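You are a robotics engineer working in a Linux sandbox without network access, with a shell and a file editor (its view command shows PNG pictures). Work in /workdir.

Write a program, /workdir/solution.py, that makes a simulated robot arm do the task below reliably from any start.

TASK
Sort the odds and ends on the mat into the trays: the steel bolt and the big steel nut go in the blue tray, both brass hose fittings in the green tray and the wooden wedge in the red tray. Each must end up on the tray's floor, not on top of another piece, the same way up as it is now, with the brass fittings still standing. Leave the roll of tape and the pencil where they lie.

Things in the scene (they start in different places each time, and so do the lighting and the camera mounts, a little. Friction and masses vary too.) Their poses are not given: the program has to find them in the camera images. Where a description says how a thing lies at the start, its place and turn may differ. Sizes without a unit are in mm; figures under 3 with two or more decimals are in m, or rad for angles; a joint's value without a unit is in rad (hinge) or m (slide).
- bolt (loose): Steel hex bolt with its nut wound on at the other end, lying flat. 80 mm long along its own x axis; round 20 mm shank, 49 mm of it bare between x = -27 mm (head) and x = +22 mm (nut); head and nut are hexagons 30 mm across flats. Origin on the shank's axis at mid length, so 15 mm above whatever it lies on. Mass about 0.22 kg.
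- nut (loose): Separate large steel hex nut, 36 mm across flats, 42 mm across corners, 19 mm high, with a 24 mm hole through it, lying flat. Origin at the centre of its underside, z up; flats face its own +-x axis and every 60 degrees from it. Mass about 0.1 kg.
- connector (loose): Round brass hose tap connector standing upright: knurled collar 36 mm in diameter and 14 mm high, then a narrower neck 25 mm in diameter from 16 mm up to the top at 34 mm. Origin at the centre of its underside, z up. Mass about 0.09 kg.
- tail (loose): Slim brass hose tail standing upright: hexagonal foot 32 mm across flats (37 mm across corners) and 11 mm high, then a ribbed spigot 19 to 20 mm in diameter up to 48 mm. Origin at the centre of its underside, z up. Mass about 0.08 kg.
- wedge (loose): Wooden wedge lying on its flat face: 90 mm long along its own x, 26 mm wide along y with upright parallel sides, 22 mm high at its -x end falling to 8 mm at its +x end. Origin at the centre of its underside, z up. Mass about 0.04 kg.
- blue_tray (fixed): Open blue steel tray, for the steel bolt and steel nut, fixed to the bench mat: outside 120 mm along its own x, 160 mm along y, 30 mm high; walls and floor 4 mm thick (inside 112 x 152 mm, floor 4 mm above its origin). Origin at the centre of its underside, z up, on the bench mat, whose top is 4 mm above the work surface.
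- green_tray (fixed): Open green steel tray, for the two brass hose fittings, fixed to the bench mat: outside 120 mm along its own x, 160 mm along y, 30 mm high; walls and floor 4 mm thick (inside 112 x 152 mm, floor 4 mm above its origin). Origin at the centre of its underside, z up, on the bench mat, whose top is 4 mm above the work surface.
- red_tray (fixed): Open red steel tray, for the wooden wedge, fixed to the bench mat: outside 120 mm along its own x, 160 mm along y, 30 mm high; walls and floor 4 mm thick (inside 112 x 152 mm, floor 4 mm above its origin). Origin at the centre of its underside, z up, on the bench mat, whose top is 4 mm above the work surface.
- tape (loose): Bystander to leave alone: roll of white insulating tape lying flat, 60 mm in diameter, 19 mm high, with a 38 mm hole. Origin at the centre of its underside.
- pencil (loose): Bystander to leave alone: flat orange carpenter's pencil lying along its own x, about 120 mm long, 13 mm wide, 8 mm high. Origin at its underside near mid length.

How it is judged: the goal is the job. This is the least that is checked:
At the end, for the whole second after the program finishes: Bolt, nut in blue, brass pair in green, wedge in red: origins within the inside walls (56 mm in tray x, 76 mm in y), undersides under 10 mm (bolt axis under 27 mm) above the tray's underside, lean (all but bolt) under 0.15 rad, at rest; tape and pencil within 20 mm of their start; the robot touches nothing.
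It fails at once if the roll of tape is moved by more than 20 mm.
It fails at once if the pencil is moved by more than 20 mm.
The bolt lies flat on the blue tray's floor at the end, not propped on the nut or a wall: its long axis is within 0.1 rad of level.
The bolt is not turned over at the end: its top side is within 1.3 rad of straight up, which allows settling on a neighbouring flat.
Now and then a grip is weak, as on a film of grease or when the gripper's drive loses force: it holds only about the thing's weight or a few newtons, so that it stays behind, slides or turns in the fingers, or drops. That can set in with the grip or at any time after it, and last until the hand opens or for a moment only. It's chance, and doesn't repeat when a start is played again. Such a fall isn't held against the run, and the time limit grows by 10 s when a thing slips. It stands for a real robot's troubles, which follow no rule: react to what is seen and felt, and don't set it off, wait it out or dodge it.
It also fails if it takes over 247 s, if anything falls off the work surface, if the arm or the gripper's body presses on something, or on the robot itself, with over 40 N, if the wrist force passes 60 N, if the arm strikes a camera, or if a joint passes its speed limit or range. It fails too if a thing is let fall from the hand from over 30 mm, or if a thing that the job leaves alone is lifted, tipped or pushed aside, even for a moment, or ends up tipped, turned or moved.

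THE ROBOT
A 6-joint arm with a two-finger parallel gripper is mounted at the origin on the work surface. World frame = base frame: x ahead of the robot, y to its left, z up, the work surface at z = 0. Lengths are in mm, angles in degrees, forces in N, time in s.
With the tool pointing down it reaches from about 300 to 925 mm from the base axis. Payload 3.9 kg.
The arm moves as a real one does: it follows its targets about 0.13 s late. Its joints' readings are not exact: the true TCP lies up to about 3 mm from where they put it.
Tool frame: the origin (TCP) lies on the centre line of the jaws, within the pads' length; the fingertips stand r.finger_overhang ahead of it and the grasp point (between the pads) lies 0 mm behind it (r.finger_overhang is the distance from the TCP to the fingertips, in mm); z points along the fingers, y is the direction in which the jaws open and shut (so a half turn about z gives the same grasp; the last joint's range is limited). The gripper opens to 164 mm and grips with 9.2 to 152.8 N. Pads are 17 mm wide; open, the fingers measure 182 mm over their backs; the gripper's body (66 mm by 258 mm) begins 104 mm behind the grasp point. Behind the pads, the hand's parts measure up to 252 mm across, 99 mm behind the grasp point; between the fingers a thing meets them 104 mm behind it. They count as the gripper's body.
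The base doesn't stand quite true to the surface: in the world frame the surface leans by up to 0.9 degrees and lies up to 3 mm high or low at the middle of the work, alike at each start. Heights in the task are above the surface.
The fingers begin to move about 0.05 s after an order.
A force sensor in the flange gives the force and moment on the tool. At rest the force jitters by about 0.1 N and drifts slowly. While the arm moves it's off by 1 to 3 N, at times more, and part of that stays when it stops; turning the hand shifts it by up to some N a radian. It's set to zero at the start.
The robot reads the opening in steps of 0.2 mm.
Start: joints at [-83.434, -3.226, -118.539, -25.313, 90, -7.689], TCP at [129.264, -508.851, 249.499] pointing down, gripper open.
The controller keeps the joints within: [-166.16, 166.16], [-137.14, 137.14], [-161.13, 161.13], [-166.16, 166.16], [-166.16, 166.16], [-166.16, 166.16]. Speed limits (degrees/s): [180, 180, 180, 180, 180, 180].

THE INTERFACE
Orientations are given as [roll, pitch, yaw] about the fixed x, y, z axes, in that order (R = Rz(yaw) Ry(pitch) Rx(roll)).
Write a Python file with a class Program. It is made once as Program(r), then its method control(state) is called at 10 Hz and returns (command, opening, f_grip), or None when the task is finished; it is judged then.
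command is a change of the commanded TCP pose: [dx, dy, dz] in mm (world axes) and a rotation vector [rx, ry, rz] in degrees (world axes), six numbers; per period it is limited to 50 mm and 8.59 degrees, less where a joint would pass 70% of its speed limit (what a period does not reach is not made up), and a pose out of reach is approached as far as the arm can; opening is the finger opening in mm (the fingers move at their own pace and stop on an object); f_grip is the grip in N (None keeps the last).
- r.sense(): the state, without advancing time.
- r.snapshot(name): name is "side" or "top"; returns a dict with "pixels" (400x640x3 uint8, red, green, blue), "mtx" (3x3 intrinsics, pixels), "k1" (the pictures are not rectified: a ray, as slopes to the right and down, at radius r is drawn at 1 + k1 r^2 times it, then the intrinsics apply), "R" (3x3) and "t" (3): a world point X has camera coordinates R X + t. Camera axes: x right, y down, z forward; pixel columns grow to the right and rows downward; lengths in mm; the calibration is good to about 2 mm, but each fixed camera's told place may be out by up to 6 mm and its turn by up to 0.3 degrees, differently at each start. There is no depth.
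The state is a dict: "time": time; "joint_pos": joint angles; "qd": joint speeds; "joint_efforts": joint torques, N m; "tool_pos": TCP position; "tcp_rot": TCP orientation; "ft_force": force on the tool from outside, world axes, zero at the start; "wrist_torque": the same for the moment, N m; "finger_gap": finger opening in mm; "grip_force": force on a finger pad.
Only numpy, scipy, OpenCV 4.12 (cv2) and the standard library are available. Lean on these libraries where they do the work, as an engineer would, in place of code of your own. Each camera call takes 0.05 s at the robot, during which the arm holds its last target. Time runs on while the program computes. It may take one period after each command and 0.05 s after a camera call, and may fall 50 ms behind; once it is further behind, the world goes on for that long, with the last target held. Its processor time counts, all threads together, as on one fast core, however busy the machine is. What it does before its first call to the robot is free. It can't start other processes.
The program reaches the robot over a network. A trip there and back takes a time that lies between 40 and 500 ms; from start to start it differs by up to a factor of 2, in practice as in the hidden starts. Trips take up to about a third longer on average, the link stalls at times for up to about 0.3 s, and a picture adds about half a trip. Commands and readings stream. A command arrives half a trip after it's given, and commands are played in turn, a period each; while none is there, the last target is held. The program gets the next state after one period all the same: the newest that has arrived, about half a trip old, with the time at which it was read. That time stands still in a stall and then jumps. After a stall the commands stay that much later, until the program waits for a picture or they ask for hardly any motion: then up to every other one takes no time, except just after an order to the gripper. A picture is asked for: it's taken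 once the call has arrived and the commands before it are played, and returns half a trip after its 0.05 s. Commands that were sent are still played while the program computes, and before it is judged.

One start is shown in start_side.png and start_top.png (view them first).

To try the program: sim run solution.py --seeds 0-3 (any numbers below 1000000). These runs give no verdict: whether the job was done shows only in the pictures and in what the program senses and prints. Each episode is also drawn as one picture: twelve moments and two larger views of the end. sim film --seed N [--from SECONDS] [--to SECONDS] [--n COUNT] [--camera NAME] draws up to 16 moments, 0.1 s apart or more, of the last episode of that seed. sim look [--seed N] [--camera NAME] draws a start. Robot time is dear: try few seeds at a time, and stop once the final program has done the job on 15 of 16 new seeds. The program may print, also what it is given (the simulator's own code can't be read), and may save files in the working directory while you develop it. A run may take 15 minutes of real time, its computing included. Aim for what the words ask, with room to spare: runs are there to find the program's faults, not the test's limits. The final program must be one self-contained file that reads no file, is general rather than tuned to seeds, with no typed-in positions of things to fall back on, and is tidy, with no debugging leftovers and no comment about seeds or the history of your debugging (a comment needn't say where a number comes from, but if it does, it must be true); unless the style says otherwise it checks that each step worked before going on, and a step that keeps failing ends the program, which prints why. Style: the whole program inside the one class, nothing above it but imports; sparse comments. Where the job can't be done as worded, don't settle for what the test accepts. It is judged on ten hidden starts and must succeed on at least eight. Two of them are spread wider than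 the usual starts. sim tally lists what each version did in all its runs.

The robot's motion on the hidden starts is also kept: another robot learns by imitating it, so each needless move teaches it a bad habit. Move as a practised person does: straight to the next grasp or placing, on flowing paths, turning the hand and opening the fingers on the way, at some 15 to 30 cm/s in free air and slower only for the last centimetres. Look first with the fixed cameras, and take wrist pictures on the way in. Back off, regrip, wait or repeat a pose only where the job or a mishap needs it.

View /workdir/start_side.png

View /workdir/start_top.png

```bash
cd /workdir; ls -la; sim --help; sim run --help; sim look --help; sim film --help; nproc; python3 -c "import cv2,scipy,numpy;print(cv2.__version__,scipy.__version__,numpy.__version__)"
```

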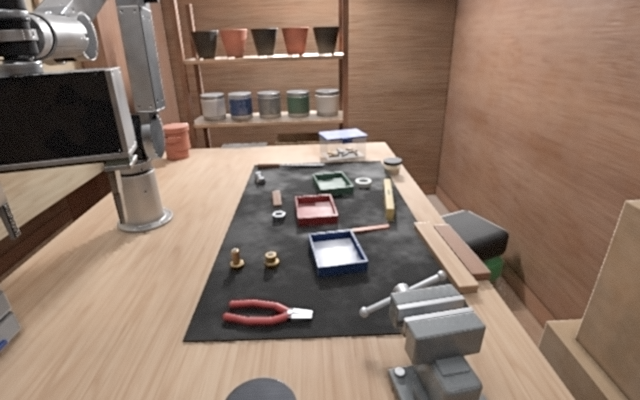

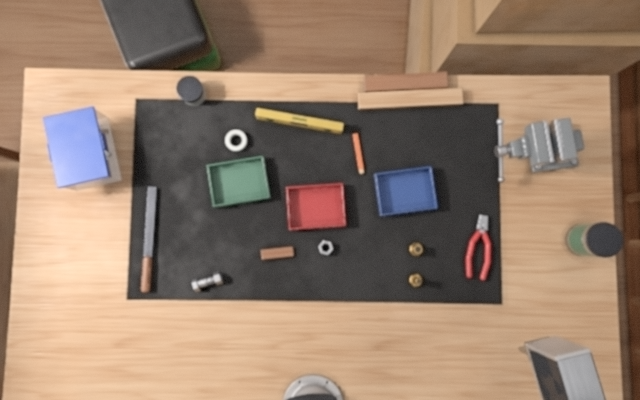

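```text
total 648
drwxr-xr-x  3 agent agent   4096 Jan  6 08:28 .
drwxr-xr-x 23 root  root    4096 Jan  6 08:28 ..
drwxr-xr-x  2 agent agent   4096 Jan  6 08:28 pics
-rw-r--r--  1 agent agent 343633 Jan  1  1970 start_side.png
-rw-r--r--  1 agent agent 304989 Jan  1  1970 start_top.png
usage: sim [-h] {run,look,film,tally} ...

positional arguments:
  {run,look,film,tally}

options:
  -h, --help            show this help message and exit
usage: sim run [-h] [--seeds SEEDS] [--film] program

positional arguments:
  program

options:
  -h, --help     show this help message and exit
  --seeds SEEDS
  --film
usage: sim look [-h] [--seed SEED] [--camera CAMERA]

options:
  -h, --help       show this help message and exit
  --seed SEED
  --camera CAMERA
usage: sim film [-h] [--seed SEED] [--from START] [--to STOP] [--n N]
                [--camera CAMERA]

options:
  -h, --help       show this help message and exit
  --seed SEED
  --from START
  --to STOP
  --n N
  --camera CAMERA
4
4.12.0 1.16.1 2.3.5
```

```bash
cd /workdir; for s in 1 2 3; do sim look --seed $s; done; sim look --seed 4 --camera top; ls -la pics; sim tally
```

```text
picture: /workdir/pics/look_1.png
picture: /workdir/pics/look_2.png
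picture: /workdir/pics/look_3.png
picture: /workdir/pics/look_4.png
total 1320
drwxr-xr-x 2 agent agent   4096 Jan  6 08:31 .
drwxr-xr-x 3 agent agent   4096 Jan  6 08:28 ..
-rw-r--r-- 1 agent agent 341487 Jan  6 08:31 look_1.png
-rw-r--r-- 1 agent agent 346108 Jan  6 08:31 look_2.png
-rw-r--r-- 1 agent agent 346574 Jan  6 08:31 look_3.png
-rw-r--r-- 1 agent agent 302793 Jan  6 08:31 look_4.png
no runs yet
```

```bash
cd /workdir; mkdir -p data; cat > grab.py <<'E'
import numpy as np, pickle, time, os
class Program:
    def __init__(s, r):
        s.r=r
        st=r.sense(); print(st, r.finger_overhang, [a for a in dir(r) if a[0]!='_'])
        d={}
        for n in ['top','side','top2','side2']:
            d[n]=r.snapshot(n.rstrip('2')); print(r.sense()['time'])
        for n in ['top','side']: print({k:v for k,v in d[n].items() if k!='pixels'})
        pickle.dump(d,open('/workdir/data/g%02d.pkl'%len([f for f in os.listdir('/workdir/data') if f[0]=='g']),'wb'))
    def control(s,st): return None
E
time sim run grab.py --seeds 0-1; ls data pics
```

```text
seed 0: ran (4.09 s)
  peaks (forces smoothed over 0.04 s; joint_speed as a share of its limit): {'wrist_N': 0.03, 'joint_speed': 0.0}
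  printed:
    {'time': 0.0, 'joint_pos': array([ -83.43562668,   -3.22267456, -118.57302756,  -25.28843703,
             90.00039527,   -7.69335257]), 'qd': array([ 0.05079449, -0.06151412, -0.113597  , -0.02197662, -0.07227407,
            0.00702888]), 'joint_efforts': array([-1.17418933e-01, -3.10339772e+01,  2.96039606e+01, -7.86125583e+00,
           -3.22581319e-02,  2.09653033e-02]), 'tool_pos': array([ 129.20654409, -508.46503405,  249.05401405]), 'tcp_rot': array([-1.79991320e+02,  6.13057285e-02, -7.57422697e+01]), 'ft_force': array([0., 0., 0.]), 'wrist_torque': array([-5.33934054e-05, -7.51262272e-04,  4.54446361e-04]), 'grip_force': 0.0, 'finger_gap': 164.052} 11.0 ['PlanningError', 'finger_overhang', 'sense', 'snapshot']
    0.4917
    1.1833
    1.875
    2.5583
    {'mtx': array([[500.65156065,   0.        , 315.31533485],
           [  0.        , 500.65156065, 202.84236754],
           [  0.        ,   0.        ,   1.        ]]), 'k1': 0.04800470732477195, 'R': array([[ 0.01110725, -0.99991073, -0.00742651],
           [-0.9961272 , -0.01041679, -0.08730462],
           [ 0.08721946,  0.00836746, -0.99615398]]), 't': array([ -13.66608693,  557.98268974, 1409.04218592])}
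    {'mtx': array([[359.69262674,   0.        , 316.00909117],
           [  0.        , 359.69262674, 201.92806761],
           [  0.        ,   0.        ,   1.        ]]), 'k1': -0.05324856085998701, 'R': array([[ 0.99990355, -0.00967927, -0.00996015],
           [-0.01312486, -0.42400033, -0.90556693],
           [ 0.00454212,  0.90561031, -0.42408647]]), 't': array([-557.66260373,   46.29368222, 1179.2044149 ])}
seed 1: ran (3.43 s)
  peaks (forces smoothed over 0.04 s; joint_speed as a share of its limit): {'wrist_N': 0.03, 'joint_speed': 0.0}
  printed:
    {'time': 0.0, 'joint_pos': array([ -83.43364117,   -3.22085493, -118.57579653,  -25.29041339,
             90.00095616,   -7.68810079]), 'qd': array([-0.01413993, -0.01573988, -0.09974761,  0.01319588,  0.10841815,
            0.0889612 ]), 'joint_efforts': array([-1.06018006e-01, -3.11029186e+01,  2.96299815e+01, -7.85344814e+00,
            2.58384554e-02,  4.88944566e-02]), 'tool_pos': array([ 129.22562988, -508.4480965 ,  249.01889765]), 'tcp_rot': array([-1.79990420e+02,  6.38202443e-02, -7.57455356e+01]), 'ft_force': array([0., 0., 0.]), 'wrist_torque': array([0.00870756, 0.0058047 , 0.0032811 ]), 'grip_force': 0.0, 'finger_gap': 164.052} 11.0 ['PlanningError', 'finger_overhang', 'sense', 'snapshot']
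    0.3833
    0.8917
    1.4333
    1.9667
    {'mtx': array([[500.65156065,   0.        , 315.31533485],
           [  0.        , 500.65156065, 202.84236754],
           [  0.        ,   0.        ,   1.        ]]), 'k1': 0.04800470732477195, 'R': array([[ 0.01424953, -0.99981513,  0.01290918],
           [-0.99582413, -0.01535458, -0.08999185],
           [ 0.09017342, -0.01157293, -0.99585884]]), 't': array([ -23.51552872,  559.77404357, 1389.34542999])}
    {'mtx': array([[359.69262674,   0.        , 316.00909117],
           [  0.        , 359.69262674, 201.92806761],
           [  0.        ,   0.        ,   1.        ]]), 'k1': -0.05324856085998701, 'R': array([[ 0.99971874,  0.023411  , -0.00378915],
           [ 0.0061597 , -0.41061337, -0.91178875],
           [-0.02290176,  0.91150896, -0.41064208]]), 't': array([-542.44668389,   48.15050958, 1194.36532876])}
2 run
data:
g00.pkl
g01.pkl

pics:
look_1.png
look_2.png
look_3.png
look_4.png

real	0m6.287s
user	0m0.027s
sys	0m0.011s
```

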